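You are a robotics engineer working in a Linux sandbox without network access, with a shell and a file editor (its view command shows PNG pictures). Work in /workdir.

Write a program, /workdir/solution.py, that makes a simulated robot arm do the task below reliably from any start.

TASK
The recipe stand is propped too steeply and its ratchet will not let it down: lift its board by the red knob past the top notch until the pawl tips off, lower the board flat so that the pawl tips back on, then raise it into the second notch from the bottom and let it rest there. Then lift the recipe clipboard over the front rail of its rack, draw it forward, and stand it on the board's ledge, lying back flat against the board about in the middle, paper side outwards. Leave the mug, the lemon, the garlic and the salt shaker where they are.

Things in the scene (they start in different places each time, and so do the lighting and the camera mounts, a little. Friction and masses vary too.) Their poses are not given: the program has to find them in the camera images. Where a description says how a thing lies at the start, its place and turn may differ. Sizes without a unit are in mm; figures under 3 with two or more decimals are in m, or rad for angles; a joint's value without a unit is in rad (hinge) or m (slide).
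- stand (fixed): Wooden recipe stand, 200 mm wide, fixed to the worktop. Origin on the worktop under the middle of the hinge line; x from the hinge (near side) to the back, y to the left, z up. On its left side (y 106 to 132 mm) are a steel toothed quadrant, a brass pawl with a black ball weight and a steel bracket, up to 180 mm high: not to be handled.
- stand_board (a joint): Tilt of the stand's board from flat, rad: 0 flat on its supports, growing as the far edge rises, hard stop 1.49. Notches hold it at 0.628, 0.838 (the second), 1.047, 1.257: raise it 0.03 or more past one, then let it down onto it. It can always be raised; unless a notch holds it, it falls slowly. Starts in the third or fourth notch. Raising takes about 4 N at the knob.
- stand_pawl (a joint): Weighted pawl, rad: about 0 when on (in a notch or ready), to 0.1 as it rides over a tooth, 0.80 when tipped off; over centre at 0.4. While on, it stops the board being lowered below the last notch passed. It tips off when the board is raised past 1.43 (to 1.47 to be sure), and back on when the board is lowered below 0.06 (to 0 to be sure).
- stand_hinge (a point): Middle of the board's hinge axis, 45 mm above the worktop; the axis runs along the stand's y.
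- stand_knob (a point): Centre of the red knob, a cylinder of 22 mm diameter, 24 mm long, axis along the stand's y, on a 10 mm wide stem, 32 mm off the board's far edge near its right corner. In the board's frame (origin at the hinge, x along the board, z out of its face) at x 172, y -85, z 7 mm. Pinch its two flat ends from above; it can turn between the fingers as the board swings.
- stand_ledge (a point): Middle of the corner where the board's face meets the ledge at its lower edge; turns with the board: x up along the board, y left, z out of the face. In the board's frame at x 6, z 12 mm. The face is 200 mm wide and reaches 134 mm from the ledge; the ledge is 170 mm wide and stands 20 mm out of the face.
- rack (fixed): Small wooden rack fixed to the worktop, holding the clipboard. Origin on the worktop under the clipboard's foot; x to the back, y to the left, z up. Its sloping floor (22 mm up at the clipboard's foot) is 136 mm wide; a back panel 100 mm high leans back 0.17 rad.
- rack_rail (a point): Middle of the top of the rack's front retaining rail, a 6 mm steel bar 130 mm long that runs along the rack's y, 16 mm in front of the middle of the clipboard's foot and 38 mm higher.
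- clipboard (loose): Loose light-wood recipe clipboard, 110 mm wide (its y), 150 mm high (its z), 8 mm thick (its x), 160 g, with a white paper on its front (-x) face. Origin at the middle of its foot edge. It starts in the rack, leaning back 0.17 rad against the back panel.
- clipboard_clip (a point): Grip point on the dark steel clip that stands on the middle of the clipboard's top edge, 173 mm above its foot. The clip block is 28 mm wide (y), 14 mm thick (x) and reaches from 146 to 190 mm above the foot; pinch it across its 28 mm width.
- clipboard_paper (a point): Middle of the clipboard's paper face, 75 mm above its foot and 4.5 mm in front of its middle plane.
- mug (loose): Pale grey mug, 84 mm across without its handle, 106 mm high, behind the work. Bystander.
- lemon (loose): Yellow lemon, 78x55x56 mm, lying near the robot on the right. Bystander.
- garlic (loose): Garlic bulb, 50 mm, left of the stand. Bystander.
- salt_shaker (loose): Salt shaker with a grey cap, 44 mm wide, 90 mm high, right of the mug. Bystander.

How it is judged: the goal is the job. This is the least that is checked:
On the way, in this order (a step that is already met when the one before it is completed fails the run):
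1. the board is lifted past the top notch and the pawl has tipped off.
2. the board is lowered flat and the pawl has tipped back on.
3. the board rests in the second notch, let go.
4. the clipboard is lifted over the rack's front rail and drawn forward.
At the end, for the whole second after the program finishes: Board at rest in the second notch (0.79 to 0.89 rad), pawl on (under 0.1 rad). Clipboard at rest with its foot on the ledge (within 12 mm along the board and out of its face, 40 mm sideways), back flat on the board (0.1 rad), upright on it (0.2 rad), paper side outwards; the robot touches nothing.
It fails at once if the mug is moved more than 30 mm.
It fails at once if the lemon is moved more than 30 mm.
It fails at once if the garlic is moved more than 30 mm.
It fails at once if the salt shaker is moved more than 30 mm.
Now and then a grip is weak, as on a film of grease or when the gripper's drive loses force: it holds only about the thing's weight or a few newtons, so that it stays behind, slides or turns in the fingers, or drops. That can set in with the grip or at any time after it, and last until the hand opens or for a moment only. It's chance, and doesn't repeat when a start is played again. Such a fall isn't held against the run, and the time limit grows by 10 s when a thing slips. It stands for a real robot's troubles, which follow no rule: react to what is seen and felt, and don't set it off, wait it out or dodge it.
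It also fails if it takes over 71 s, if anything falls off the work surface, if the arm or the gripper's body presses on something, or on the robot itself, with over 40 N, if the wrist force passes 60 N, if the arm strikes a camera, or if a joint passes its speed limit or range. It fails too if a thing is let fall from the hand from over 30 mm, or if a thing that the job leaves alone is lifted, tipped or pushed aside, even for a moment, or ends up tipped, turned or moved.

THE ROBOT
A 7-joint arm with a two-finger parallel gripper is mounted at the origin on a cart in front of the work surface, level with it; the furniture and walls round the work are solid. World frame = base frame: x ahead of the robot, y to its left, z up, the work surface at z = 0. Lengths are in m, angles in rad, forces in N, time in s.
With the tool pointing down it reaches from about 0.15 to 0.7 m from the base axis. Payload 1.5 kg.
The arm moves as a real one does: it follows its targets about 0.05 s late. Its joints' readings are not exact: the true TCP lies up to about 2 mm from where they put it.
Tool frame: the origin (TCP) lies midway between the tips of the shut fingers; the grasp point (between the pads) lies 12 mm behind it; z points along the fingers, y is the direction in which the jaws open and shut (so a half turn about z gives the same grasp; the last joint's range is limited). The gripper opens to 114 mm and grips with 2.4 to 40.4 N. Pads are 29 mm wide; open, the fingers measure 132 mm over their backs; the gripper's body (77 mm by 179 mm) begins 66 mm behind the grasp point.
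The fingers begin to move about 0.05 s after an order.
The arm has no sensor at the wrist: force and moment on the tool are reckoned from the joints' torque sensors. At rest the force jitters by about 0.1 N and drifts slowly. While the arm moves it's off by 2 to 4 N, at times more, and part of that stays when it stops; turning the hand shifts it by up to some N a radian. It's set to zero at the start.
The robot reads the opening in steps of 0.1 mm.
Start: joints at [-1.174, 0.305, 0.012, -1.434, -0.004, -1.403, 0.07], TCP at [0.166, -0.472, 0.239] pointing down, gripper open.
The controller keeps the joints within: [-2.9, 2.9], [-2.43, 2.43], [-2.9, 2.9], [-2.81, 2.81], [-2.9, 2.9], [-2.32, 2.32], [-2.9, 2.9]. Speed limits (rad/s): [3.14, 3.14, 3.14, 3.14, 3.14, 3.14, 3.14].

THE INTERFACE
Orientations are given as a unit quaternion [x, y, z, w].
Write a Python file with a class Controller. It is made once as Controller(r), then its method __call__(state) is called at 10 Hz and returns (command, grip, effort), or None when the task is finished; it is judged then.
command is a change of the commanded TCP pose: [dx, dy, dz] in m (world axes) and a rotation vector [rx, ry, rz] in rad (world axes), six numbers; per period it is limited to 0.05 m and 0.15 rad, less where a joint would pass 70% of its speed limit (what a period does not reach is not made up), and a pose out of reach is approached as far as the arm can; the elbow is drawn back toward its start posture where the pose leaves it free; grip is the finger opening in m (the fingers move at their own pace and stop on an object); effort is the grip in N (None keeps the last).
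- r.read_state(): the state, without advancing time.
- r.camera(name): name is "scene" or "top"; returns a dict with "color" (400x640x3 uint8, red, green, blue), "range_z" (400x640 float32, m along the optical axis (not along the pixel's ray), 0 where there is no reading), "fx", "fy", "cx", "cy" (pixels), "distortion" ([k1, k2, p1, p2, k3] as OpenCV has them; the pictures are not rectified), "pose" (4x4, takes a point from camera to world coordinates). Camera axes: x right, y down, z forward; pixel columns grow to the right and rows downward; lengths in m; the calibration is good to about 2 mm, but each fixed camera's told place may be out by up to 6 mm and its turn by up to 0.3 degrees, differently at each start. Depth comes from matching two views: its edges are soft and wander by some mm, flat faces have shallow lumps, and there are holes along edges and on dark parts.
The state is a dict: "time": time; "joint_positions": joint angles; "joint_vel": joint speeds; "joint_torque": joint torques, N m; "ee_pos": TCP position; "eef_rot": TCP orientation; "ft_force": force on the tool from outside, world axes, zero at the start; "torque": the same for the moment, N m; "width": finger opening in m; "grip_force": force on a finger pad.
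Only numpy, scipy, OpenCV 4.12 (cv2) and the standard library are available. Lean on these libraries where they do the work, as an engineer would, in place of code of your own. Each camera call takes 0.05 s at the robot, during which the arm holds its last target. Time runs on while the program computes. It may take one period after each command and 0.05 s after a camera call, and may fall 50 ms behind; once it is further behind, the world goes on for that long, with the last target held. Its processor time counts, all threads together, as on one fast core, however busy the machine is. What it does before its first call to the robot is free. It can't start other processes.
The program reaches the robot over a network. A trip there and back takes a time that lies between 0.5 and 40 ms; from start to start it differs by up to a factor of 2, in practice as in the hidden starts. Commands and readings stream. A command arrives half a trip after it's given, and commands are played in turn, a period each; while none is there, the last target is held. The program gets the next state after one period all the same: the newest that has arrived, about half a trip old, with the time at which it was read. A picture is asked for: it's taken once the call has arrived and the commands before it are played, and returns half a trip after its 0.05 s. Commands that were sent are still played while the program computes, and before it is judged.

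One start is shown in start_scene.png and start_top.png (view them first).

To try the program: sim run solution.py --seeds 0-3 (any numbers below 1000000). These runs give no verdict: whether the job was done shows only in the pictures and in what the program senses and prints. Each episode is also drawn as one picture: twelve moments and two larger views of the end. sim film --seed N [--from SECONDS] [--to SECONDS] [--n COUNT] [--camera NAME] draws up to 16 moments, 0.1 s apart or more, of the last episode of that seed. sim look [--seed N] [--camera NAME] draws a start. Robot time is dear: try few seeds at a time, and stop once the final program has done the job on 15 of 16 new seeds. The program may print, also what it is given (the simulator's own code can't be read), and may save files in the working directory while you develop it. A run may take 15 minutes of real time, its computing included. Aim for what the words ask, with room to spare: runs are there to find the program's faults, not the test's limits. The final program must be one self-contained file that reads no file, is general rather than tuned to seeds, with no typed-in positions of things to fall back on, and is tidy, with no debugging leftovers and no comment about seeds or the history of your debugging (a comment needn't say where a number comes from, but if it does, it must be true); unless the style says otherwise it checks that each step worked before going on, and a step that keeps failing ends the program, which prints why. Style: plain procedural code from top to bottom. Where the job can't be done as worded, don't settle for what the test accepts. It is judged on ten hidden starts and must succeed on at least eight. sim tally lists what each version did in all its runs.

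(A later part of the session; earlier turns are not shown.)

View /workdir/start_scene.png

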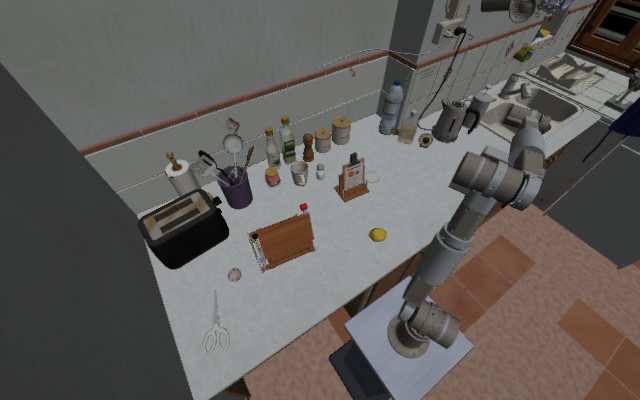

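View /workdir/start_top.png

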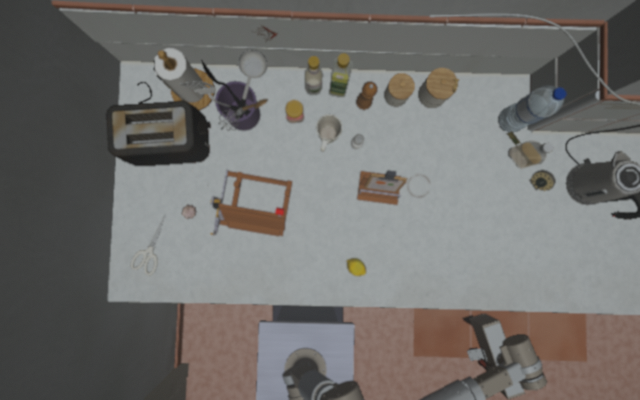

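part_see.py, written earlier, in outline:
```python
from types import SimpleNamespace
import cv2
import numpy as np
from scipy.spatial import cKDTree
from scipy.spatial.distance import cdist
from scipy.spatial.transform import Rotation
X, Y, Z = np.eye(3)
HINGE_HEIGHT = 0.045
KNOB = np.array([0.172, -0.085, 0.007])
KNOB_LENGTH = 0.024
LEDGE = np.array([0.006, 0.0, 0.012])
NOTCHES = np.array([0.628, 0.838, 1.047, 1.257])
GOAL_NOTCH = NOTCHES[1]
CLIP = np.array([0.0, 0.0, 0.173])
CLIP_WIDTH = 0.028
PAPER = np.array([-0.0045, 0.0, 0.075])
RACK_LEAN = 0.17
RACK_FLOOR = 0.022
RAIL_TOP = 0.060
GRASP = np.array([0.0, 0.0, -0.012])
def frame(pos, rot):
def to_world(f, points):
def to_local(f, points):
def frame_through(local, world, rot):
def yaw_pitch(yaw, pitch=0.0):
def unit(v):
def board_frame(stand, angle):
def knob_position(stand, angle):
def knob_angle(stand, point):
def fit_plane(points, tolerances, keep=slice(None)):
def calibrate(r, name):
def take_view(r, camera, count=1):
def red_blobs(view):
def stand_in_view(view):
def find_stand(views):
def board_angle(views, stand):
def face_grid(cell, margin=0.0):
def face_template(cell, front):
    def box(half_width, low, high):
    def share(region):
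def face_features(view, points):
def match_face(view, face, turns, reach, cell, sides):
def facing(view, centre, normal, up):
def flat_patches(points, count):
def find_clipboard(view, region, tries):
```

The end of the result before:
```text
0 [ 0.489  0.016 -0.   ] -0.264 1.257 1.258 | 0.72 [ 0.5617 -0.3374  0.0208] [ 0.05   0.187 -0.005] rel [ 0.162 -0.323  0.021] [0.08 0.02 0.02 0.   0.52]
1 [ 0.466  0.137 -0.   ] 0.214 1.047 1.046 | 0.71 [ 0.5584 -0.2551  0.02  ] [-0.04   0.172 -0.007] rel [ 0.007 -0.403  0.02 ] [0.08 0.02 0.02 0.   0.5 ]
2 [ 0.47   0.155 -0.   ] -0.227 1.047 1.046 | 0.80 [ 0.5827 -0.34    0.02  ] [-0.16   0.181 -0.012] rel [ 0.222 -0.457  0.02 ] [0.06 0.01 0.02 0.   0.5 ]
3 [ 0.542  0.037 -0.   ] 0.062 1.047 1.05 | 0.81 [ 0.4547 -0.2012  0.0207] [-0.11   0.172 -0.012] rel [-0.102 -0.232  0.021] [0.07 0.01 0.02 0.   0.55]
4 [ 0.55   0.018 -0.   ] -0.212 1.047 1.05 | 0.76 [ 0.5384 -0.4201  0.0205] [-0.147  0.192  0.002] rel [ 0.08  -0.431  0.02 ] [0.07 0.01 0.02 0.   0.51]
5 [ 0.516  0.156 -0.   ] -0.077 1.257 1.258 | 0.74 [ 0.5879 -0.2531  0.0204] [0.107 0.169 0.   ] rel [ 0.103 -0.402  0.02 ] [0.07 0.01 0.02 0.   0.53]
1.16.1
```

```bash
cd /workdir; cat > exp_move.py <<'E'


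def tool_rot(yaw, tilt=0.0):
    return yaw_pitch(yaw, -tilt) * Rotation.from_rotvec(np.pi * X)

def step(arm, pos=None, rot=None):
    pos = arm.pos if pos is None else pos
    rot = arm.rot if rot is None else rot
    command = np.r_[pos - arm.pos, (rot * arm.rot.inv()).as_rotvec()]
    arm.pos, arm.rot = np.array(pos), rot
    yield command, arm.grip, arm.effort

def wait(arm, n):
    for _ in range(n): yield from step(arm)

def move(arm, goal, speed=0.25):
    p0, r0 = arm.pos, arm.rot
    turn = (goal.rot * r0.inv()).as_rotvec()
    n = int(max(np.linalg.norm(goal.pos - p0) / speed, np.linalg.norm(turn) / 0.8) * 10) + 3
    for k in range(1, n + 1):
        s = (1 - np.cos(np.pi * k / n)) / 2
        yield from step(arm, p0 + s * (goal.pos - p0), Rotation.from_rotvec(s * turn) * r0)

def job(r, arm):
    cams=[calibrate(r,n) for n in('scene','top')]
    views=[take_view(r,c,3) for c in cams]
    stand,a=find_stand(views)
    s,cb=find_clipboard(views[0],above_worktop(views[0]),4)
    yaw=stand.rot.as_rotvec()[2]
    rot=tool_rot(yaw,0.2)
    g=frame_through(GRASP,knob_position(stand,a),rot)
    arm.grip=.06
    yield from move(arm,frame(arm.pos+.04*Z,arm.rot))
    yield from move(arm,frame(g.pos+.07*Z,rot))
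    yield from move(arm,g,.12)
    yield from wait(arm,4)
    [take_view(r,c) for c in cams]
    arm.grip=0;arm.effort=20
    yield from wait(arm,10)
    for b in (1.465,0.01,.92,.838):
        n=int(abs(b-a)/.045)+5
        for k in range(1,n+1):
            arm.note=a+(b-a)*(1-np.cos(np.pi*k/n))/2
            yield from step(arm,frame_through(GRASP,knob_position(stand,arm.note),rot).pos)
        a=b
        yield from wait(arm,3)
        print(b,board_angle([take_view(r,c) for c in cams],stand))
    arm.grip=.06
    yield from wait(arm,6)
    yield from move(arm,frame(np.r_[arm.pos[:2],.26],rot))
    cy=cb.rot.as_euler('ZYX')[0]
    cb=frame_through(PAPER,to_world(cb,PAPER),yaw_pitch(cy,.17)); cb.pos[2]=.0225
    g=frame_through(GRASP,to_world(cb,CLIP),tool_rot(cy,.4))
    yield from move(arm,frame(to_world(g,-.07*Z),g.rot))
    print(board_angle([take_view(r,c) for c in cams],stand))
    yield from move(arm,g,.12)
    yield from wait(arm,3)
    arm.grip=0;arm.effort=35
    yield from wait(arm,10)
    rel=frame(to_local(cb,g.pos),cb.rot.inv()*g.rot)
    def T(f): return frame(to_world(f,rel.pos),f.rot*rel.rot)
    def chk(f):
        for c in cams:
            v=take_view(r,c,2)
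            s,m=find_clipboard(v,np.linalg.norm(v.points-to_world(f,PAPER),axis=-1)<.09,2)
            print(c.name,round(s,2),m and (to_local(f,m.pos).round(4),(f.rot.inv()*m.rot).as_rotvec().round(3)))
    f=frame(to_world(cb,.06*Z-.003*X),cb.rot)
    yield from move(arm,T(f),.1)
    yield from wait(arm,3)
    chk(f)
    f=frame(f.pos-.08*yaw_pitch(cy).apply(X),cb.rot)
    yield from move(arm,T(f),.15)
    l=to_local(stand,f.pos)
    f=frame(to_world(stand,[min(l[0],-.06),-.2,.085]),yaw_pitch(yaw,.17))
    yield from move(arm,T(f),.2)
    f=frame(to_world(stand,[-.06,0,.1]),yaw_pitch(yaw,.17))
    yield from move(arm,T(f),.2)
    B=board_frame(stand,GOAL_NOTCH); R=B.rot*yaw_pitch(0,np.pi/2)
    f=frame(to_world(B,LEDGE+[.02,0,.03]),R)
    yield from move(arm,T(f),.1)
    yield from wait(arm,3)
    chk(f)
    yield from move(arm,T(frame(to_world(B,LEDGE+[.015,0,.008]),R)),.04)
    f=frame(to_world(B,LEDGE+[.003,0,.007]),R)
    yield from move(arm,T(f),.02)
    yield from wait(arm,3)
    arm.grip=.06
    yield from wait(arm,6)
    yield from move(arm,frame(arm.pos+.08*Z,arm.rot))
    chk(frame(to_world(B,LEDGE+[0,0,.004]),R))

class Controller:
    def __init__(self, r):
        state=r.read_state()
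        self.arm=SimpleNamespace(state=state,pos=np.array(state['ee_pos']),rot=Rotation.from_quat(state['eef_rot']),grip=.114,effort=20,note=0)
        self.steps=job(r,self.arm)
    def __call__(self,state):
        self.arm.state=state
        return next(self.steps,None)
E
cat > part_log.py <<'E'


import pickle as _p, time as _t
_Base = Controller
class _R:
    def __init__(s, r): s.r = r; s.shots = []
    def read_state(s): return s.r.read_state()
    def camera(s, n):
        c = s.r.camera(n); s.shots.append((s.r.read_state()['time'], n, c)); return c
class Controller(_Base):
    def __init__(s, r):
        s.rr = _R(r); s.log = []; super().__init__(s.rr)
    def __call__(s, st):
        out = None
        try:
            out = super().__call__(st)
            if out is not None and 'inject' in globals(): out = inject(s, st, out)
            s.log.append((st, s.arm.pos.copy(), s.arm.rot.as_quat(), out))
        finally:
            if out is None:
                name = '/workdir/data/log_%05d.pkl' % (abs(s.rr.shots[0][2]['pose'][1, 3]) * 1e7 % 1e5)
                _p.dump((s.log, s.rr.shots), open(name, 'wb')); print(name)
        return out
E
cat part_see.py exp_move.py part_log.py > exp.py; time sim run exp.py --seeds 3
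```

```text
seed 3: ran (33.64 s, 1.6 s of it while the program computed)
  peaks (forces smoothed over 0.04 s; joint_speed as a share of its limit): {'wrist_N': 8.02, 'joint_speed': 0.32}
  printed:
    1.465 1.4980000000000013
    0.01 0.038000000000000075
    0.92 0.9820000000000009
    0.838 0.9180000000000008
    0.8420000000000007
    scene 0.72 (array([ 0.0006,  0.    , -0.0011]), array([-0.013,  0.002, -0.014]))
    top 0.0 None
    scene 0.85 (array([ 0.0028,  0.0032, -0.0015]), array([-0.01 ,  0.006, -0.02 ]))
    top 0.34 (array([ 0.0024, -0.0014,  0.0011]), array([-0.008, -0.001,  0.08 ]))
    scene 0.8 (array([-0.0036,  0.0017, -0.0019]), array([-0.012,  0.016, -0.021]))
    top 0.32 (array([ 0.003 , -0.0509, -0.0198]), array([ 0.004, -0.115, -2.994]))
    /workdir/data/log_03143.pkl
seed 3 drawn, picture: /workdir/pics/film_7_3.png
1 run

real	0m33.716s
user	0m0.022s
sys	0m0.006s
```

View /workdir/pics/film_7_3.png

```bash
cd /workdir; cat > dump.py <<'E'
import pickle,sys,numpy as np,cv2
from scipy.spatial.transform import Rotation as R
np.set_printoptions(suppress=True,linewidth=200)
log,shots=pickle.load(open(sys.argv[1],'rb'))
a,b,k=float(sys.argv[2]),float(sys.argv[3]),int(sys.argv[4])
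f=lambda v,p='%.1f':' '.join(p%x for x in v)
for st,p,q,o in log[::k]:
    if a<=st['time']<=b: print('%.1f'%st['time'],'|',f(st['ee_pos']*1000,'%.0f'),'|e',f((st['ee_pos']-p)*1000),'|F',f(st['ft_force']),'|M',f(st['torque'],'%.2f'),'|w %.1f %.0f'%(st['width']*1000,st['grip_force']))
E
cat > shots.py <<'E'
import pickle,sys,numpy as np,cv2
log,shots=pickle.load(open(sys.argv[1],'rb'))
t0=float(sys.argv[2]) if len(sys.argv)>2 else 0
ims=[];last={}
for t,n,c in shots:
    if t<t0 or t-last.get(n,-9)<.9: continue
    last[n]=t
    im=c['color'][130:290,220:420] if n=='scene' else c['color'][120:280,220:420]
    im=cv2.resize(im[...,::-1],None,fx=2.4,fy=2.4,interpolation=cv2.INTER_CUBIC); cv2.putText(im,'%.1f'%t,(5,20),0,.7,(0,0,255),2); ims.append(im)
ims=ims[-16:]
while len(ims)%4: ims.append(ims[0]*0)
cv2.imwrite('pics/shots.png',np.vstack([np.hstack(ims[i:i+4]) for i in range(0,len(ims),4)]))
E
python3 dump.py data/log_03143.pkl 5 40 2; python3 shots.py data/log_03143.pkl 3
```

View /workdir/pics/shots.png

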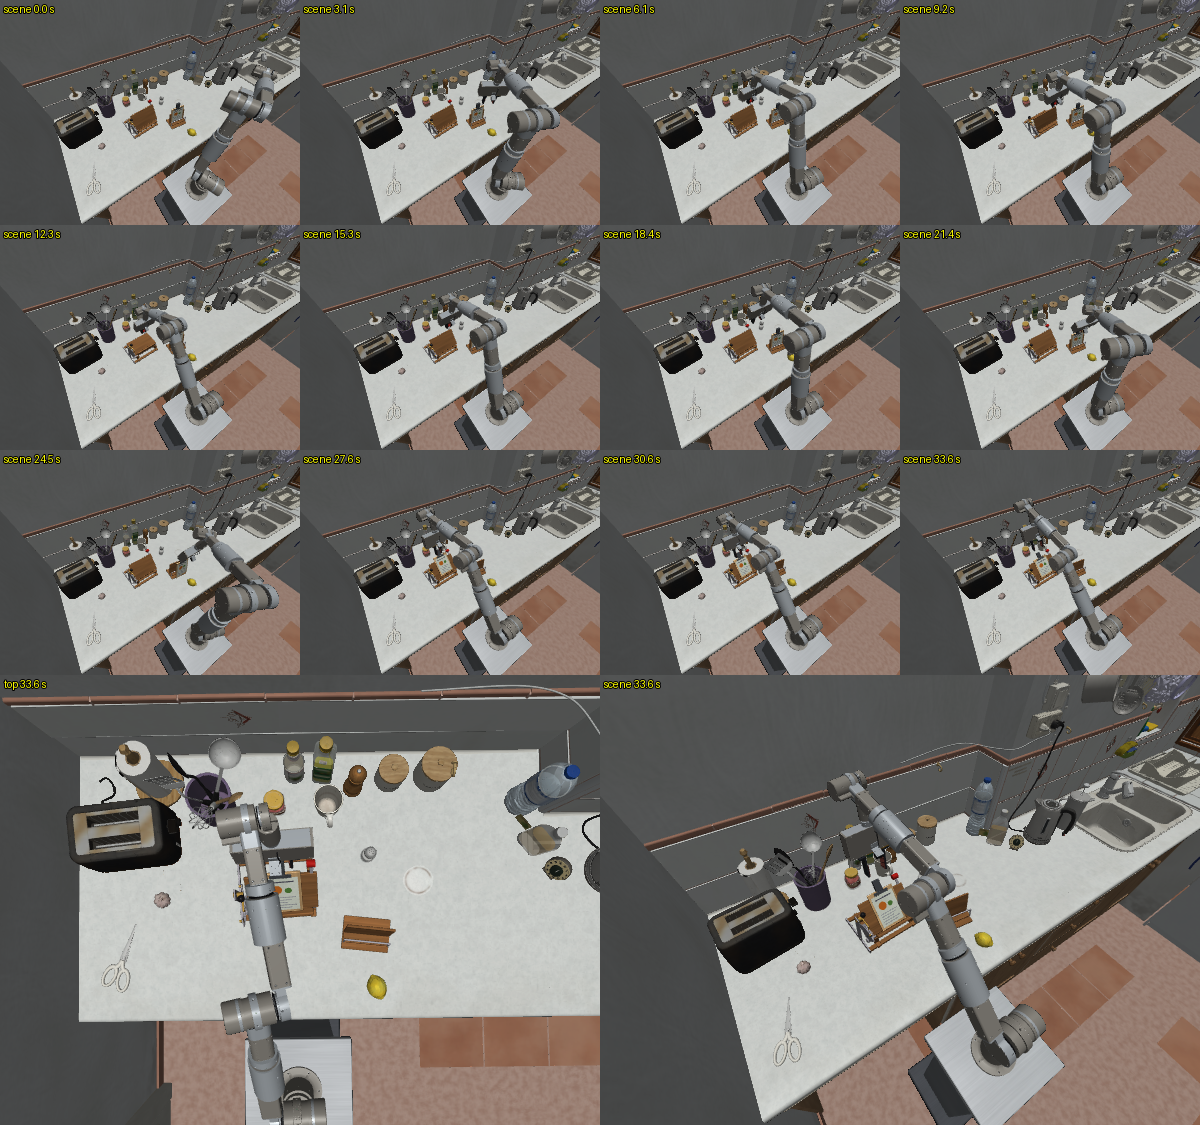

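```text
5.1 | 626 -44 188 |e -4.0 -0.8 1.9 |F -0.9 -0.5 -2.0 |M -0.01 0.27 -0.03 |w 60.0 0
5.3 | 625 -43 186 |e -4.3 -0.5 -0.1 |F -0.5 0.0 -1.2 |M 0.01 0.23 -0.00 |w 60.0 0
5.5 | 624 -43 184 |e -5.5 -0.3 -1.2 |F 0.0 -0.8 -2.2 |M -0.03 0.24 -0.05 |w 60.0 0
5.9 | 625 -43 186 |e -4.2 -0.5 -0.0 |F 0.2 -1.0 -1.8 |M -0.04 0.20 -0.03 |w 50.4 0
6.1 | 626 -43 186 |e -4.0 -0.1 0.2 |F -0.4 -0.0 -1.7 |M 0.01 0.22 -0.00 |w 28.2 0
6.3 | 626 -44 186 |e -3.9 -0.7 0.2 |F -1.3 -0.1 -0.7 |M -0.10 0.29 -0.03 |w 23.9 20
6.5 | 626 -44 186 |e -3.9 -0.7 0.2 |F -1.0 -0.2 -0.6 |M -0.06 0.21 -0.00 |w 23.9 20
6.7 | 626 -44 186 |e -3.1 -0.6 -0.2 |F -0.9 -0.2 -0.1 |M -0.05 0.18 -0.01 |w 23.9 20
6.9 | 625 -44 186 |e 2.9 -0.2 -3.2 |F -1.0 -0.5 -0.2 |M -0.07 0.10 -0.02 |w 23.9 20
7.1 | 621 -44 188 |e 9.8 0.3 -5.7 |F 1.3 -2.3 -3.4 |M -0.11 -0.21 -0.07 |w 23.9 20
7.3 | 606 -45 195 |e 10.1 0.4 -4.4 |F -0.7 -2.4 -4.2 |M -0.11 -0.03 -0.08 |w 23.9 20
7.5 | 590 -46 200 |e 8.9 0.3 -2.6 |F 1.0 -2.4 -5.3 |M -0.11 -0.03 -0.09 |w 23.9 20
7.7 | 575 -47 203 |e 6.2 0.2 -1.0 |F 1.2 -0.6 -2.7 |M -0.02 -0.15 0.02 |w 23.9 20
7.9 | 563 -48 205 |e 0.8 -0.1 0.2 |F 0.8 -1.1 -3.5 |M 0.02 -0.08 0.00 |w 23.9 20
8.1 | 558 -48 206 |e -3.3 -0.4 0.6 |F -0.2 -2.1 -3.3 |M -0.08 -0.02 -0.07 |w 23.9 20
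8.3 | 557 -48 206 |e -3.9 -0.5 0.7 |F 0.7 -2.2 -4.2 |M -0.08 -0.08 -0.07 |w 23.9 20
8.6 | 557 -48 206 |e -6.1 -0.6 0.8 |F 0.1 -2.3 -4.3 |M -0.12 -0.06 -0.08 |w 23.9 20
8.8 | 557 -48 206 |e -11.2 -1.0 1.3 |F -0.2 -1.7 -3.1 |M -0.07 0.03 -0.05 |w 23.9 20
9.0 | 563 -48 205 |e -13.8 -1.2 1.8 |F -3.0 -1.0 0.2 |M -0.00 0.68 -0.03 |w 23.9 20
9.2 | 574 -47 204 |e -14.6 -1.3 2.6 |F -3.6 -1.8 1.0 |M -0.03 0.66 -0.08 |w 23.9 20
9.4 | 586 -46 201 |e -16.1 -1.4 3.8 |F -1.9 -2.0 0.7 |M -0.04 0.52 -0.06 |w 23.9 20
9.6 | 601 -45 197 |e -17.4 -1.5 5.5 |F -2.2 -2.0 0.8 |M -0.04 0.56 -0.07 |w 23.9 20
9.8 | 617 -44 190 |e -18.1 -1.6 7.6 |F -1.9 -1.4 -0.3 |M -0.02 0.56 -0.04 |w 23.9 20
10.0 | 634 -43 181 |e -18.1 -1.7 9.9 |F -1.5 -0.7 0.9 |M -0.01 0.41 -0.02 |w 23.9 20
10.2 | 651 -42 170 |e -17.3 -1.7 12.0 |F -1.4 -2.6 -0.7 |M -0.11 0.45 -0.10 |w 23.9 20
10.4 | 667 -41 156 |e -15.6 -1.6 13.7 |F -2.8 -1.7 0.1 |M -0.09 0.43 -0.05 |w 23.9 20
10.6 | 681 -40 140 |e -13.6 -1.5 14.7 |F 0.1 -2.9 0.3 |M -0.18 0.21 -0.11 |w 23.9 20
10.8 | 693 -39 123 |e -11.4 -1.4 15.0 |F -0.6 -1.7 0.3 |M -0.15 0.19 -0.06 |w 23.9 20
11.0 | 702 -39 106 |e -9.2 -1.3 14.5 |F 1.3 -2.8 -0.6 |M -0.22 0.09 -0.10 |w 23.9 20
11.2 | 709 -38 89 |e -7.3 -1.2 13.1 |F 0.3 -4.5 0.0 |M -0.33 0.09 -0.21 |w 23.9 20
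11.4 | 713 -38 75 |e -5.8 -1.1 11.3 |F 0.0 -2.5 -1.5 |M -0.21 0.17 -0.13 |w 23.9 20
11.6 | 716 -38 63 |e -4.8 -1.0 9.9 |F -1.0 -2.5 0.2 |M -0.21 0.45 -0.08 |w 23.9 20
11.8 | 717 -37 54 |e -3.9 -0.8 7.9 |F -2.8 -2.5 2.0 |M -0.21 0.59 -0.08 |w 23.9 20
12.0 | 718 -37 45 |e -3.3 -0.9 2.8 |F -0.4 -2.5 -1.5 |M -0.21 0.19 -0.10 |w 23.9 20
12.2 | 718 -37 42 |e -3.1 -0.9 0.4 |F 0.6 -2.6 -2.0 |M -0.26 0.11 -0.07 |w 23.9 20
12.4 | 718 -37 42 |e -3.1 -0.9 0.3 |F 1.2 -3.1 -1.7 |M -0.36 0.08 -0.12 |w 23.9 20
12.8 | 718 -37 42 |e -3.0 -0.9 -2.1 |F 1.1 -2.7 -1.9 |M -0.32 0.07 -0.09 |w 23.9 20
13.0 | 718 -37 43 |e -2.4 -0.9 -9.1 |F 5.1 -3.2 -3.2 |M -0.40 -0.67 -0.13 |w 23.9 20
13.2 | 718 -38 47 |e -1.4 -0.8 -15.9 |F 4.9 -2.9 -4.2 |M -0.38 -1.04 -0.10 |w 23.9 20
13.4 | 715 -38 59 |e -0.3 -0.7 -19.0 |F 7.2 -3.7 -5.0 |M -0.40 -1.07 -0.13 |w 23.9 20
13.6 | 711 -38 74 |e 1.2 -0.6 -20.9 |F 5.1 -3.4 -5.4 |M -0.36 -0.84 -0.11 |w 23.9 20
13.8 | 705 -38 91 |e 2.9 -0.4 -21.0 |F 2.1 -3.4 -2.7 |M -0.40 -0.54 -0.12 |w 23.9 20
14.0 | 696 -39 111 |e 3.7 -0.3 -18.1 |F 0.7 -4.6 -4.9 |M -0.53 -0.09 -0.20 |w 23.9 20
14.2 | 685 -40 130 |e 3.6 -0.2 -14.1 |F 0.4 -3.6 -5.5 |M -0.54 0.01 -0.14 |w 23.9 20
14.4 | 673 -40 145 |e 3.5 -0.2 -11.1 |F -0.9 -6.0 -6.4 |M -0.70 0.35 -0.25 |w 23.9 20
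14.6 | 663 -41 157 |e 2.8 -0.2 -8.3 |F -2.4 -5.1 -6.5 |M -0.66 0.49 -0.21 |w 23.9 20
14.8 | 654 -42 166 |e 1.1 -0.3 -5.4 |F -2.5 -5.1 -8.6 |M -0.67 0.65 -0.21 |w 23.9 20
15.0 | 647 -42 171 |e -1.5 -0.4 -2.6 |F -3.8 -3.7 -8.6 |M -0.58 0.74 -0.13 |w 23.9 20
15.2 | 644 -42 174 |e -4.2 -0.6 -0.4 |F -1.9 -4.3 -7.7 |M -0.58 0.64 -0.15 |w 23.9 20
15.4 | 644 -42 174 |e -4.4 -0.7 -0.2 |F -2.0 -3.8 -7.1 |M -0.52 0.59 -0.13 |w 23.9 20
15.7 | 644 -42 174 |e -7.3 -0.8 1.9 |F -1.4 -4.2 -7.6 |M -0.55 0.56 -0.14 |w 23.9 20
15.9 | 645 -42 173 |e -12.0 -1.2 5.5 |F -3.6 -4.0 -6.0 |M -0.51 1.01 -0.15 |w 23.9 20
16.1 | 651 -42 169 |e -8.1 -1.0 3.1 |F -6.6 -3.9 -4.4 |M -0.47 1.41 -0.16 |w 23.9 20
16.3 | 653 -42 168 |e -6.4 -0.8 1.8 |F -8.8 -3.2 -1.0 |M -0.37 1.85 -0.11 |w 23.9 20
16.5 | 653 -42 168 |e -6.4 -0.8 1.8 |F -8.9 -3.4 -1.0 |M -0.39 1.86 -0.13 |w 23.9 20
16.9 | 661 -36 171 |e 1.6 4.4 5.4 |F -2.1 -2.0 -0.3 |M -0.32 0.27 -0.13 |w 33.5 1
17.1 | 659 -32 169 |e 0.0 8.4 3.7 |F -0.4 -0.5 -1.7 |M 0.00 0.25 -0.01 |w 55.6 0
17.3 | 658 -35 168 |e -1.4 6.0 -4.2 |F -0.5 -1.0 -1.6 |M -0.05 0.25 -0.05 |w 60.0 0
17.5 | 653 -40 171 |e -6.5 1.1 -42.1 |F -1.5 -0.5 -4.5 |M -0.01 0.38 -0.03 |w 60.0 0
17.7 | 654 -44 213 |e -5.4 -3.1 -40.7 |F -1.3 -0.8 -1.4 |M -0.02 0.29 -0.05 |w 60.0 0
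17.9 | 655 -45 251 |e -1.3 -1.5 -9.0 |F -0.9 -0.2 -1.3 |M 0.00 0.28 -0.02 |w 60.0 0
18.1 | 652 -44 258 |e 17.6 17.1 0.0 |F 1.4 -0.9 -2.5 |M -0.02 0.14 -0.04 |w 60.0 0
18.3 | 627 -62 257 |e 32.1 30.8 1.9 |F 1.5 1.2 -2.2 |M 0.09 0.16 0.05 |w 60.0 0
18.5 | 587 -96 256 |e 38.3 35.3 3.2 |F -0.8 0.2 -2.7 |M 0.05 0.36 -0.00 |w 60.0 0
18.7 | 539 -135 253 |e 35.0 31.9 3.7 |F -3.6 1.1 -2.4 |M 0.11 0.54 0.02 |w 60.0 0
18.9 | 494 -174 250 |e 21.8 18.6 3.2 |F -2.9 -0.9 -1.3 |M 0.03 0.46 -0.10 |w 60.0 0
19.1 | 465 -198 249 |e 3.4 3.5 2.1 |F -1.5 -1.3 -2.0 |M -0.01 0.48 -0.07 |w 60.0 0
19.4 | 459 -201 247 |e -6.6 0.9 9.9 |F -1.0 -0.9 -1.4 |M 0.03 0.39 -0.06 |w 60.0 0
19.6 | 464 -201 236 |e -11.3 2.0 22.3 |F -0.6 -1.6 -1.5 |M 0.00 0.41 -0.11 |w 60.0 0
19.8 | 473 -203 212 |e -11.9 0.8 20.2 |F 0.3 0.2 -1.0 |M 0.06 0.33 0.02 |w 60.0 0
20.0 | 481 -204 190 |e -7.1 0.3 7.7 |F -1.9 0.1 -1.5 |M 0.08 0.43 -0.03 |w 60.0 0
20.2 | 484 -204 182 |e -3.9 -0.3 0.2 |F -2.1 -1.3 -0.6 |M -0.02 0.37 -0.12 |w 60.0 0
20.4 | 485 -205 182 |e -3.7 -0.3 0.2 |F -2.6 -0.0 -1.7 |M 0.09 0.48 -0.03 |w 60.0 0
20.6 | 484 -205 182 |e -3.9 -0.4 -0.2 |F -1.0 -0.6 -2.0 |M 0.06 0.42 -0.04 |w 50.4 0
20.8 | 484 -205 182 |e -3.9 -1.1 -0.3 |F -1.6 -1.7 -1.4 |M -0.12 0.43 -0.13 |w 28.2 0
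21.0 | 484 -206 182 |e -4.0 -1.6 -0.4 |F 0.2 0.4 -0.8 |M 0.16 0.29 0.02 |w 27.8 35
21.2 | 484 -205 182 |e -3.9 -1.3 -0.3 |F -1.3 -1.2 -0.6 |M -0.02 0.33 -0.17 |w 27.8 35
21.4 | 484 -205 182 |e -4.3 -1.0 -2.0 |F -0.2 -2.4 -1.4 |M -0.15 0.29 -0.31 |w 27.8 35
21.6 | 482 -203 182 |e -7.9 1.5 -14.6 |F -1.8 -1.3 -4.4 |M 0.03 0.61 -0.10 |w 27.8 35
21.8 | 485 -204 198 |e -7.5 1.0 -19.1 |F -0.9 -0.3 -3.1 |M 0.05 0.50 -0.03 |w 27.8 35
22.0 | 489 -205 220 |e -6.0 0.1 -14.8 |F -0.7 0.2 -4.2 |M 0.10 0.56 -0.00 |w 27.8 35
22.2 | 491 -205 237 |e -4.5 -0.3 -4.8 |F -1.2 -0.4 -3.3 |M 0.05 0.53 -0.05 |w 27.8 35
22.4 | 492 -205 242 |e -4.0 -0.4 0.3 |F -1.8 -0.1 -3.2 |M 0.07 0.55 -0.02 |w 27.8 35
22.6 | 492 -205 242 |e -0.9 -0.7 0.2 |F -1.6 -0.9 -3.9 |M 0.05 0.59 -0.06 |w 27.8 35
23.2 | 489 -205 245 |e 18.1 -2.5 2.9 |F 1.5 -1.4 -3.7 |M -0.02 0.32 -0.07 |w 27.8 35
23.4 | 464 -200 243 |e 23.8 -0.8 1.3 |F 1.3 0.2 -3.2 |M 0.10 0.34 0.03 |w 27.8 35
23.6 | 433 -200 243 |e 14.2 -2.5 1.7 |F -0.7 -0.3 -3.0 |M 0.08 0.53 -0.04 |w 27.8 35
23.9 | 412 -201 243 |e -3.7 -6.3 0.8 |F -2.8 -1.1 -2.8 |M -0.00 0.70 -0.11 |w 27.8 35
24.1 | 412 -194 242 |e -3.5 -12.8 -1.0 |F 0.8 -2.5 -3.5 |M -0.09 0.45 -0.15 |w 27.8 35
24.2 | 409 -182 243 |e -5.3 -8.7 -1.7 |F -1.3 0.2 -3.6 |M 0.04 0.59 -0.00 |w 27.8 35
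24.4 | 409 -174 243 |e -10.4 -10.7 -2.2 |F -0.6 -2.0 -4.6 |M -0.07 0.63 -0.13 |w 27.8 35
24.6 | 417 -163 246 |e -16.9 -28.5 -1.1 |F -0.5 -1.4 -4.6 |M -0.08 0.58 -0.08 |w 27.8 35
24.9 | 433 -131 250 |e -21.0 -38.6 -0.8 |F -2.2 -1.2 -3.5 |M -0.08 0.62 -0.07 |w 27.8 35
25.1 | 453 -86 252 |e -23.5 -39.5 -1.8 |F 0.1 -0.6 -2.0 |M -0.06 0.38 -0.04 |w 27.8 35
25.2 | 473 -39 255 |e -23.1 -34.4 -1.7 |F -0.6 -0.9 -3.7 |M -0.04 0.54 -0.06 |w 27.8 35
25.4 | 493 6 258 |e -17.1 -17.9 -0.7 |F -1.3 1.1 -3.1 |M 0.18 0.55 0.01 |w 27.8 35
25.6 | 506 32 260 |e -9.5 -2.2 0.5 |F -3.4 1.3 -3.4 |M 0.14 0.60 0.02 |w 27.8 35
25.9 | 511 38 260 |e -9.4 3.3 2.5 |F -0.1 -1.8 -3.4 |M -0.05 0.50 -0.12 |w 27.8 35
26.1 | 517 33 257 |e -16.5 -2.6 5.4 |F -1.8 -0.7 -4.2 |M -0.02 0.67 -0.04 |w 27.8 35
26.2 | 533 32 252 |e -21.6 -5.4 7.7 |F -2.0 -1.0 -4.3 |M -0.06 0.60 -0.06 |w 27.8 35
26.4 | 555 34 243 |e -23.8 -4.8 8.9 |F -2.6 0.3 -4.0 |M 0.04 0.47 0.01 |w 27.8 35
26.6 | 579 37 234 |e -23.1 -3.6 8.8 |F -1.9 -0.6 -2.9 |M -0.02 0.20 -0.07 |w 27.8 35
26.9 | 604 39 224 |e -18.5 -3.3 7.1 |F -1.0 -0.9 -2.7 |M -0.02 0.04 -0.04 |w 27.8 35
27.1 | 626 39 215 |e -10.7 -3.3 4.0 |F -0.4 -1.7 -3.3 |M -0.07 -0.17 -0.07 |w 27.8 35
27.2 | 638 39 209 |e -3.0 -3.8 0.2 |F -0.9 0.1 -5.7 |M 0.07 -0.14 -0.02 |w 27.8 35
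27.4 | 640 40 208 |e -1.2 -2.6 -0.8 |F -2.6 -0.6 -4.4 |M 0.01 -0.04 -0.04 |w 27.8 35
27.6 | 638 43 209 |e -3.3 0.3 0.7 |F -0.8 -2.2 -4.3 |M -0.10 -0.14 -0.07 |w 27.8 35
28.6 | 638 42 209 |e -7.3 -1.2 5.6 |F -0.3 -0.5 -3.7 |M 0.01 -0.21 -0.02 |w 27.8 35
28.8 | 642 42 203 |e -8.3 -2.1 6.6 |F -1.5 -0.1 -2.7 |M 0.04 -0.16 0.00 |w 27.8 35
29.0 | 647 42 196 |e -6.8 -1.7 4.2 |F -0.8 -0.9 -1.4 |M -0.04 -0.25 -0.04 |w 27.8 35
29.2 | 650 43 191 |e -4.4 -0.8 0.8 |F -1.4 -0.3 -3.6 |M 0.03 -0.03 0.01 |w 27.8 35
29.4 | 650 43 191 |e -2.5 -0.6 2.6 |F -2.5 -0.7 -1.9 |M -0.07 0.26 0.06 |w 27.8 35
29.6 | 647 43 186 |e -2.5 -0.7 1.2 |F -1.7 0.1 0.9 |M 0.25 0.36 0.05 |w 27.8 35
29.8 | 645 43 184 |e -2.6 -0.4 1.9 |F -2.2 -0.4 1.9 |M 0.14 0.48 0.08 |w 27.8 35
30.0 | 643 43 182 |e -3.7 -0.4 1.1 |F -0.9 -0.8 1.6 |M 0.15 0.49 0.08 |w 27.8 35
30.2 | 643 43 182 |e -4.2 -0.5 0.5 |F -2.1 -1.4 2.7 |M 0.09 0.59 0.07 |w 27.8 35
30.4 | 643 43 182 |e -4.2 -0.5 0.5 |F -1.9 -1.5 2.4 |M 0.08 0.60 0.04 |w 27.8 35
30.6 | 644 43 181 |e -3.0 -0.5 0.3 |F -1.7 0.3 -1.4 |M 0.06 0.10 0.02 |w 37.3 0
30.8 | 644 43 181 |e -3.3 -0.4 0.1 |F -1.9 0.2 -1.6 |M 0.04 0.04 -0.02 |w 57.9 0
31.0 | 643 43 181 |e -4.0 -0.5 -5.1 |F -1.1 -0.1 -0.7 |M 0.03 -0.05 -0.01 |w 60.0 0
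31.2 | 642 43 191 |e -4.7 -0.4 -30.3 |F -1.8 0.2 -2.7 |M 0.03 0.01 -0.02 |w 60.0 0
31.4 | 643 42 230 |e -4.1 -1.5 -25.9 |F -1.8 0.6 -1.6 |M 0.08 0.06 0.01 |w 60.0 0
31.6 | 643 42 261 |e -4.0 -1.5 0.2 |F -1.6 -0.7 -1.0 |M -0.00 0.08 -0.03 |w 60.0 0
```

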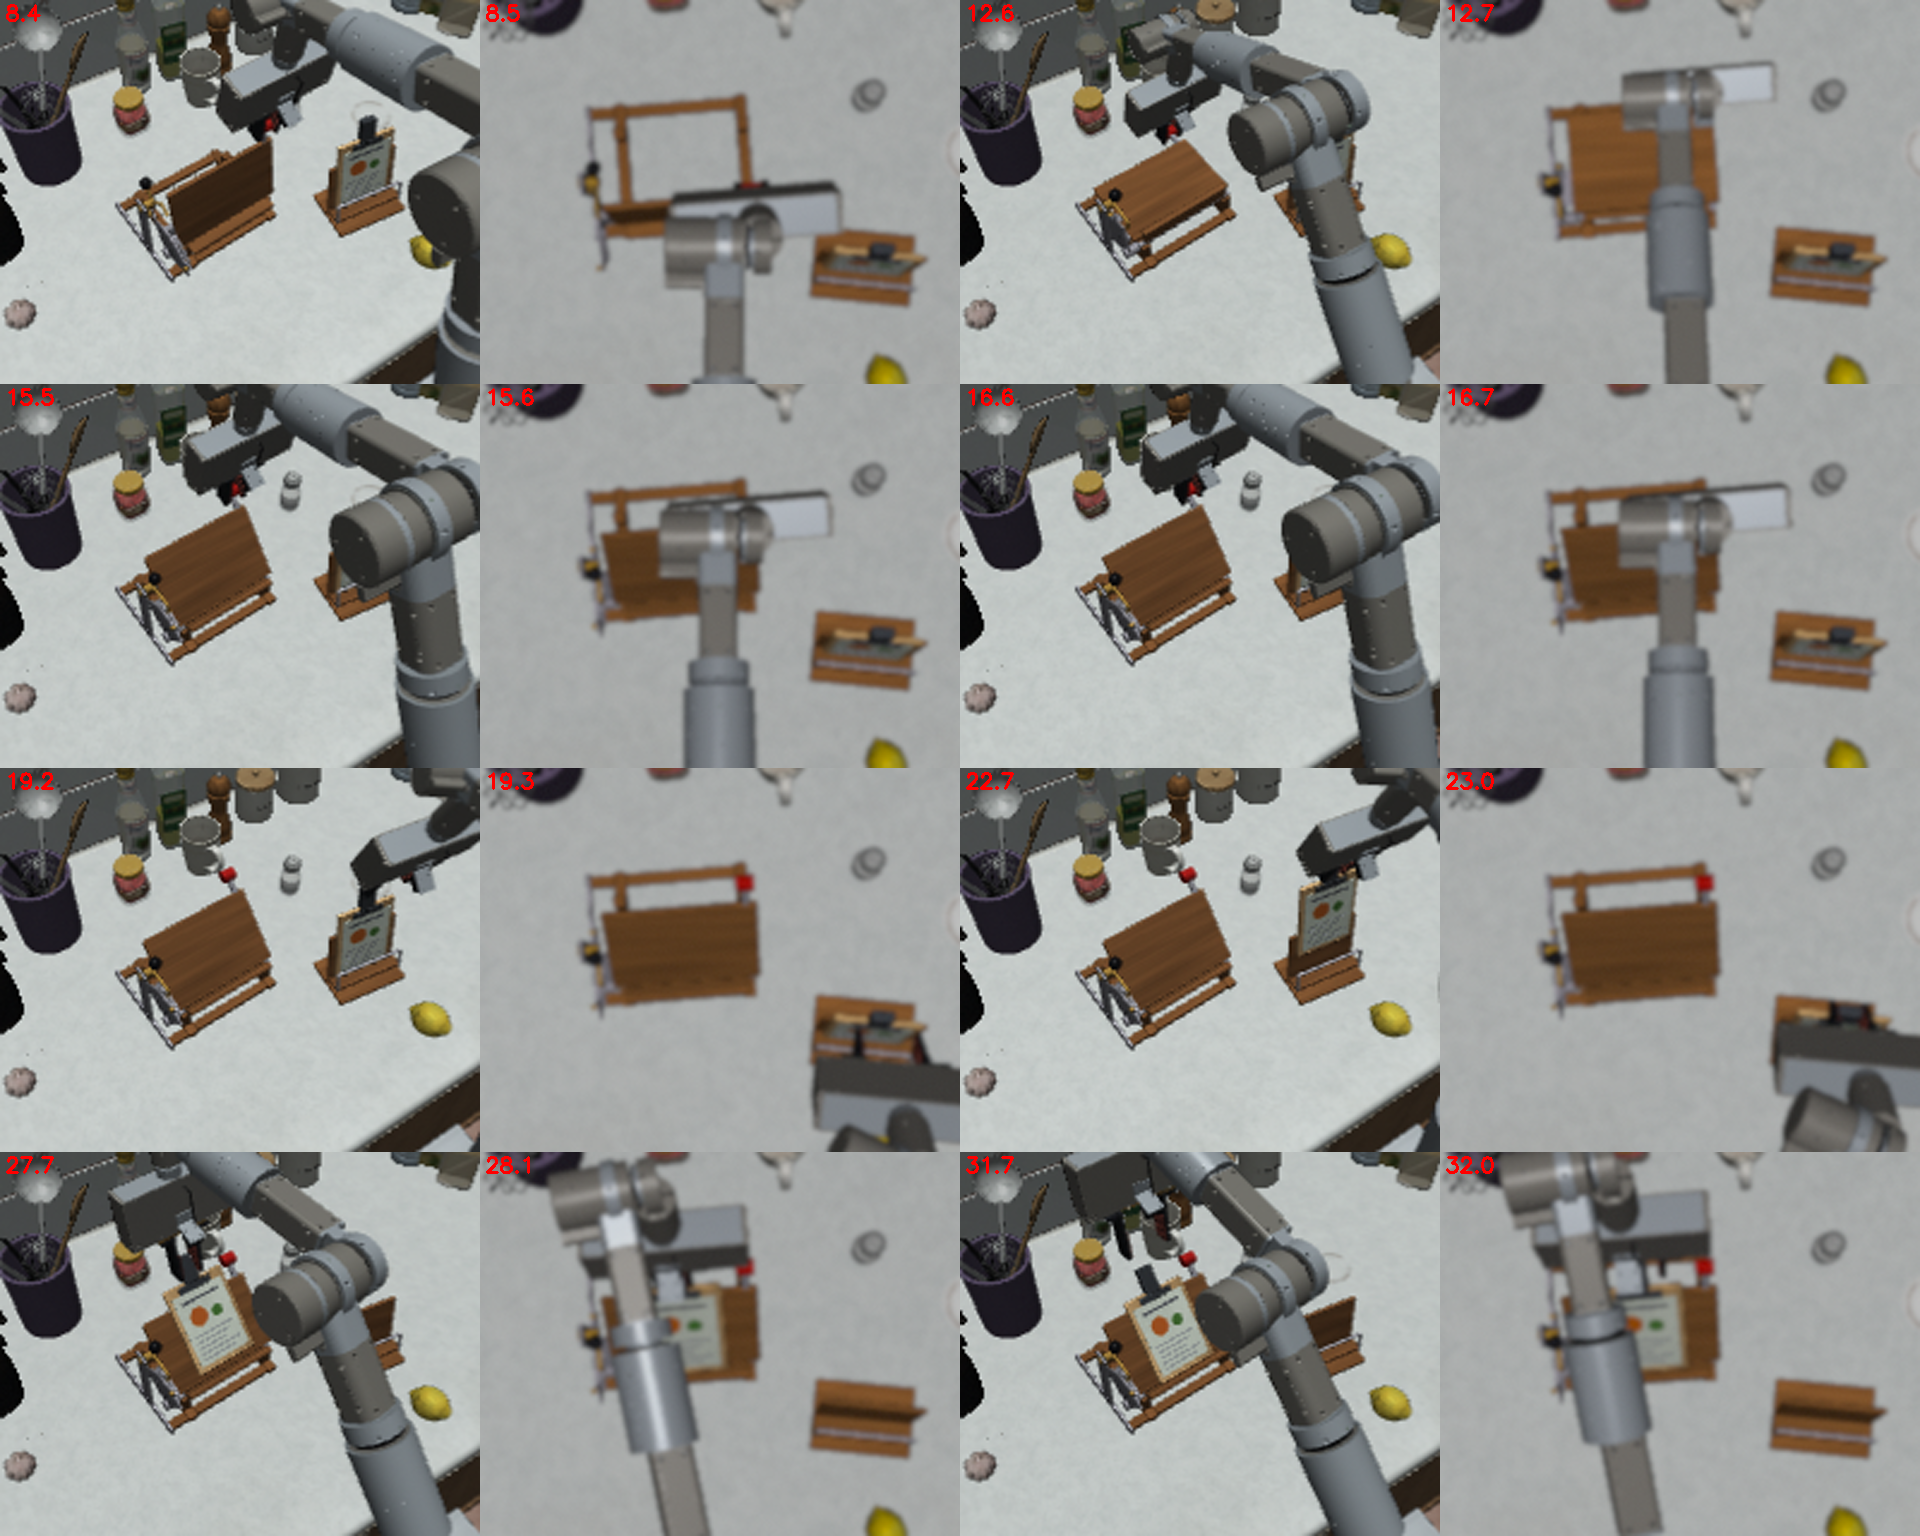

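```bash
cd /workdir; cat > t2.py <<'E'
import pickle
from part_see import *
from scipy.optimize import least_squares
np.set_printoptions(suppress=True,linewidth=200,precision=3)
log,shots=pickle.load(open('data/log_03143.pkl','rb'))
class R:
    def __init__(s): s.k=0
    def camera(s,n):
        t,m,c=shots[s.k]; assert m==n; s.k+=1; s.t=t; return c
r=R()
cams=[calibrate(r,n) for n in('scene','top')]; views=[take_view(r,c,3) for c in cams]; st,a=find_stand(views)
for k in range(7):
    A=np.zeros((3,3));b=np.zeros(3)
    for v in views:
        L=to_local(st,v.points.reshape(-1,3)); col=v.colour.reshape(-1,3)
        rad=np.hypot(L[:,0],L[:,2]-.045); m=(abs(L[:,1])<.09)&(rad>.06)&(rad<.13)&(col[:,0]>1.2*col[:,1])&(L[:,2]>.04)
        an=np.arctan2(L[m,2]-.045,L[m,0])-np.arcsin(.012/rad[m]); 
        if m.sum()>20: print(round(r.t,1),v.camera.name,m.sum(),np.percentile(an,[25,50,75]),np.arccos(fit_plane(L[m],(.004,.003,.003))[1][2]).round(3))
        rays=v.camera.rays.reshape(-1,3); rays=rays/np.linalg.norm(rays,axis=1)[:,None]
        m=(np.linalg.norm(np.cross(to_world(st,[.03,.12,.17])-v.camera.pos,rays),axis=1)<.035)&(col.max(1)<.22)
        if m.any():
            d=unit(np.median(rays[m],0)); M=np.eye(3)-np.outer(d,d); A+=M;b+=M@v.camera.pos; print('   dark',m.sum(),np.median(L[m&(v.depth.ravel()>0)],0))
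    print('  ball',to_local(st,np.linalg.lstsq(A,b)[0]))
    if k<6: views=[take_view(r,c) for c in cams]
for s,p,q,o in log[:12:2]+log[12::12]: print(round(s['time'],1),s['joint_positions'],(s['ee_pos']-p)*1000,(Rotation.from_quat(s['eef_rot'])*Rotation.from_quat(q).inv()).as_rotvec())
Q=np.array([l[0]['joint_positions'] for l in log]);P=np.array([l[0]['ee_pos'] for l in log]);E=Rotation.from_quat([l[0]['eef_rot'] for l in log])
Rr=Rotation.identity(len(Q));cols=[]
for j,ax in enumerate([Z,Y,Z,-Y,Z,-Y,Z]):
    Rr=Rr*Rotation.from_rotvec(Q[:,j:j+1]*ax); cols.append(Rr.as_matrix())
print((Rr.inv()*E).as_rotvec()[::60])
A=np.concatenate([cols[0][:,:,[1,2]],cols[2][:,:,[0,2]],cols[4][:,:,[0,2]],cols[6][:,:,[2]]],2).reshape(-1,7)
x=np.linalg.lstsq(A,P.ravel())[0];print(x,np.std(A@x-P.ravel()))
E
python3 t2.py
```

```text
0.7 scene 700 [1.057 1.069 1.08 ] 1.045
   dark 24 [0.032 0.108 0.163]
0.7 top 837 [1.039 1.052 1.063] 1.028
   dark 10 [0.032 0.109 0.17 ]
  ball [0.033 0.11  0.161]
5.7 scene 691 [1.054 1.07  1.085] 1.036
   dark 23 [0.031 0.109 0.163]
5.7 top 263 [1.028 1.042 1.058] 1.11
   dark 10 [0.032 0.109 0.174]
  ball [0.033 0.11  0.162]
8.5 scene 518 [1.463 1.477 1.493] 1.449
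   dark 14 [0.054 0.107 0.163]
8.5 top 123 [1.407 1.444 1.451] 0.811
   dark 6 [0.059 0.108 0.177]
  ball [0.06  0.11  0.159]
12.7 scene 496 [-0.014  0.001  0.018] 0.017
   dark 20 [0.033 0.111 0.16 ]
12.7 top 690 [-0.027  0.003  0.035] 0.057
   dark 12 [0.032 0.109 0.171]
  ball [0.033 0.11  0.161]
15.6 scene 716 [0.892 0.908 0.925] 0.89
   dark 18 [0.041 0.115 0.15 ]
15.6 top 338 [0.872 0.896 0.917] 0.935
   dark 9 [0.032 0.109 0.173]
  ball [0.033 0.11  0.162]
16.7 scene 709 [0.833 0.846 0.862] 0.847
   dark 20 [0.03  0.11  0.165]
16.7 top 384 [0.796 0.819 0.842] 1.027
   dark 13 [0.032 0.109 0.171]
  ball [0.033 0.11  0.161]
19.3 scene 720 [0.836 0.851 0.868] 0.854
   dark 20 [0.033 0.11  0.163]
19.3 top 1048 [0.808 0.83  0.851] 0.803
   dark 12 [0.032 0.107 0.171]
  ball [0.033 0.109 0.16 ]
0.0 [-1.172  0.305  0.015 -1.434  0.001 -1.4    0.069] [ 0.     0.    -5.858] [0. 0. 0.]
1.3 [-1.173  0.302  0.015 -1.412 -0.    -1.428  0.069] [ -1.029   0.484 -24.759] [ 0.003  0.003 -0.   ]
1.5 [-1.179  0.293  0.019 -1.35  -0.003 -1.494  0.07 ] [-3.903 -2.352 -2.895] [-0.003  0.003 -0.007]
1.7 [-1.18   0.289  0.022 -1.343 -0.005 -1.506  0.071] [-15.679 -11.701   2.256] [ 0.     0.008 -0.038]
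1.9 [-1.155  0.268  0.033 -1.374 -0.006 -1.491  0.07 ] [-24.799 -20.286   2.131] [ 0.002  0.013 -0.064]
2.1 [-1.107  0.233  0.054 -1.422 -0.004 -1.47   0.066] [-31.683 -26.66    2.042] [ 0.006  0.017 -0.083]
2.3 [-1.043  0.192  0.084 -1.478 -0.002 -1.448  0.065] [-39.199 -31.07    2.339] [ 0.012  0.023 -0.101]
3.5 [-0.481  0.234  0.36  -1.477 -0.081 -1.294  0.101] [-42.81  -29.604   2.712] [ 0.003  0.023 -0.099]
4.7 [-0.237  0.425  0.328 -1.3   -0.144 -1.237  0.021] [-3.06  -1.509 24.465] [-0.005 -0.    -0.007]
6.1 [-0.164  0.455  0.215 -1.375 -0.1   -1.124 -0.01 ] [-3.968 -0.145  0.168] [-0.005  0.002 -0.005]
7.3 [-0.124  0.414  0.144 -1.413 -0.055 -1.119 -0.043] [10.128  0.361 -4.431] [-0.004  0.    -0.006]
8.6 [-0.096  0.306  0.08  -1.536 -0.014 -1.101 -0.08 ] [-6.087 -0.593  0.819] [-0.005  0.001 -0.007]
9.8 [-0.076  0.449  0.079 -1.371 -0.028 -1.124 -0.063] [-18.121  -1.643   7.628] [-0.005  0.002 -0.006]
11.0 [-0.064  0.697  0.095 -1.194 -0.062 -1.055 -0.036] [-9.241 -1.277 14.482] [-0.005  0.001 -0.006]
12.2 [-0.056  0.79   0.088 -1.204 -0.069 -0.951 -0.03 ] [-3.147 -0.928  0.398] [-0.007  0.    -0.006]
13.6 [-0.055  0.749  0.083 -1.19  -0.058 -1.01  -0.036] [  1.246  -0.567 -20.86 ] [-0.006  0.004 -0.007]
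14.8 [-0.058  0.551  0.065 -1.277 -0.028 -1.12  -0.059] [ 1.071 -0.288 -5.359] [-0.005  0.006 -0.006]
16.1 [-0.055  0.543  0.06  -1.282 -0.025 -1.122 -0.062] [-8.131 -0.961  3.086] [-0.005  0.004 -0.006]
17.5 [-0.055  0.553  0.064 -1.259 -0.025 -1.147 -0.061] [ -6.537   1.124 -42.111] [-0.003  0.015 -0.004]
18.7 [-0.186  0.219 -0.034 -1.546  0.066 -1.065 -0.212] [35.021 31.938  3.65 ] [-0.004  0.041  0.031]
20.0 [-0.322  0.163 -0.097 -1.812  0.186 -0.795 -0.419] [-7.113  0.313  7.685] [-0.003  0.003 -0.006]
21.2 [-0.339  0.176 -0.078 -1.82   0.184 -0.774 -0.414] [-3.949 -1.28  -0.306] [-0.002  0.003 -0.011]
22.4 [-0.347  0.137 -0.06  -1.694  0.15  -0.934 -0.369] [-3.991 -0.39   0.314] [-0.003  0.003 -0.006]
24.1 [-0.365 -0.026 -0.103 -1.861  0.178 -0.941 -0.47 ] [ -3.466 -12.825  -0.977] [-0.002  0.001 -0.091]
25.2 [-0.16  -0.036  0.118 -1.849  0.056 -0.933 -0.124] [-23.111 -34.358  -1.709] [ 0.001  0.002 -0.01 ]
26.4 [-0.001  0.259  0.173 -1.501 -0.076 -1.176  0.125] [-23.818  -4.814   8.947] [ 0.002 -0.092 -0.011]
27.6 [ 0.03   0.784  0.238 -0.742 -0.153 -1.791  0.126] [-3.33   0.324  0.673] [-0.006 -0.001 -0.003]
29.6 [ 0.042  0.827  0.206 -0.724 -0.137 -1.772  0.113] [-2.506 -0.688  1.197] [-0.006  0.009 -0.002]
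30.8 [ 0.049  0.806  0.178 -0.776 -0.117 -1.729  0.113] [-3.338 -0.405  0.068] [-0.007 -0.001 -0.007]
[[-0.    -0.    -3.142]
 [-0.     0.     3.142]
 [ 0.     0.     3.142]
 [ 0.     0.     3.142]
 [ 0.     0.     3.142]]
[-0.033  0.196  0.004  0.448  0.017  0.377  0.306] 0.005558187051091024
```

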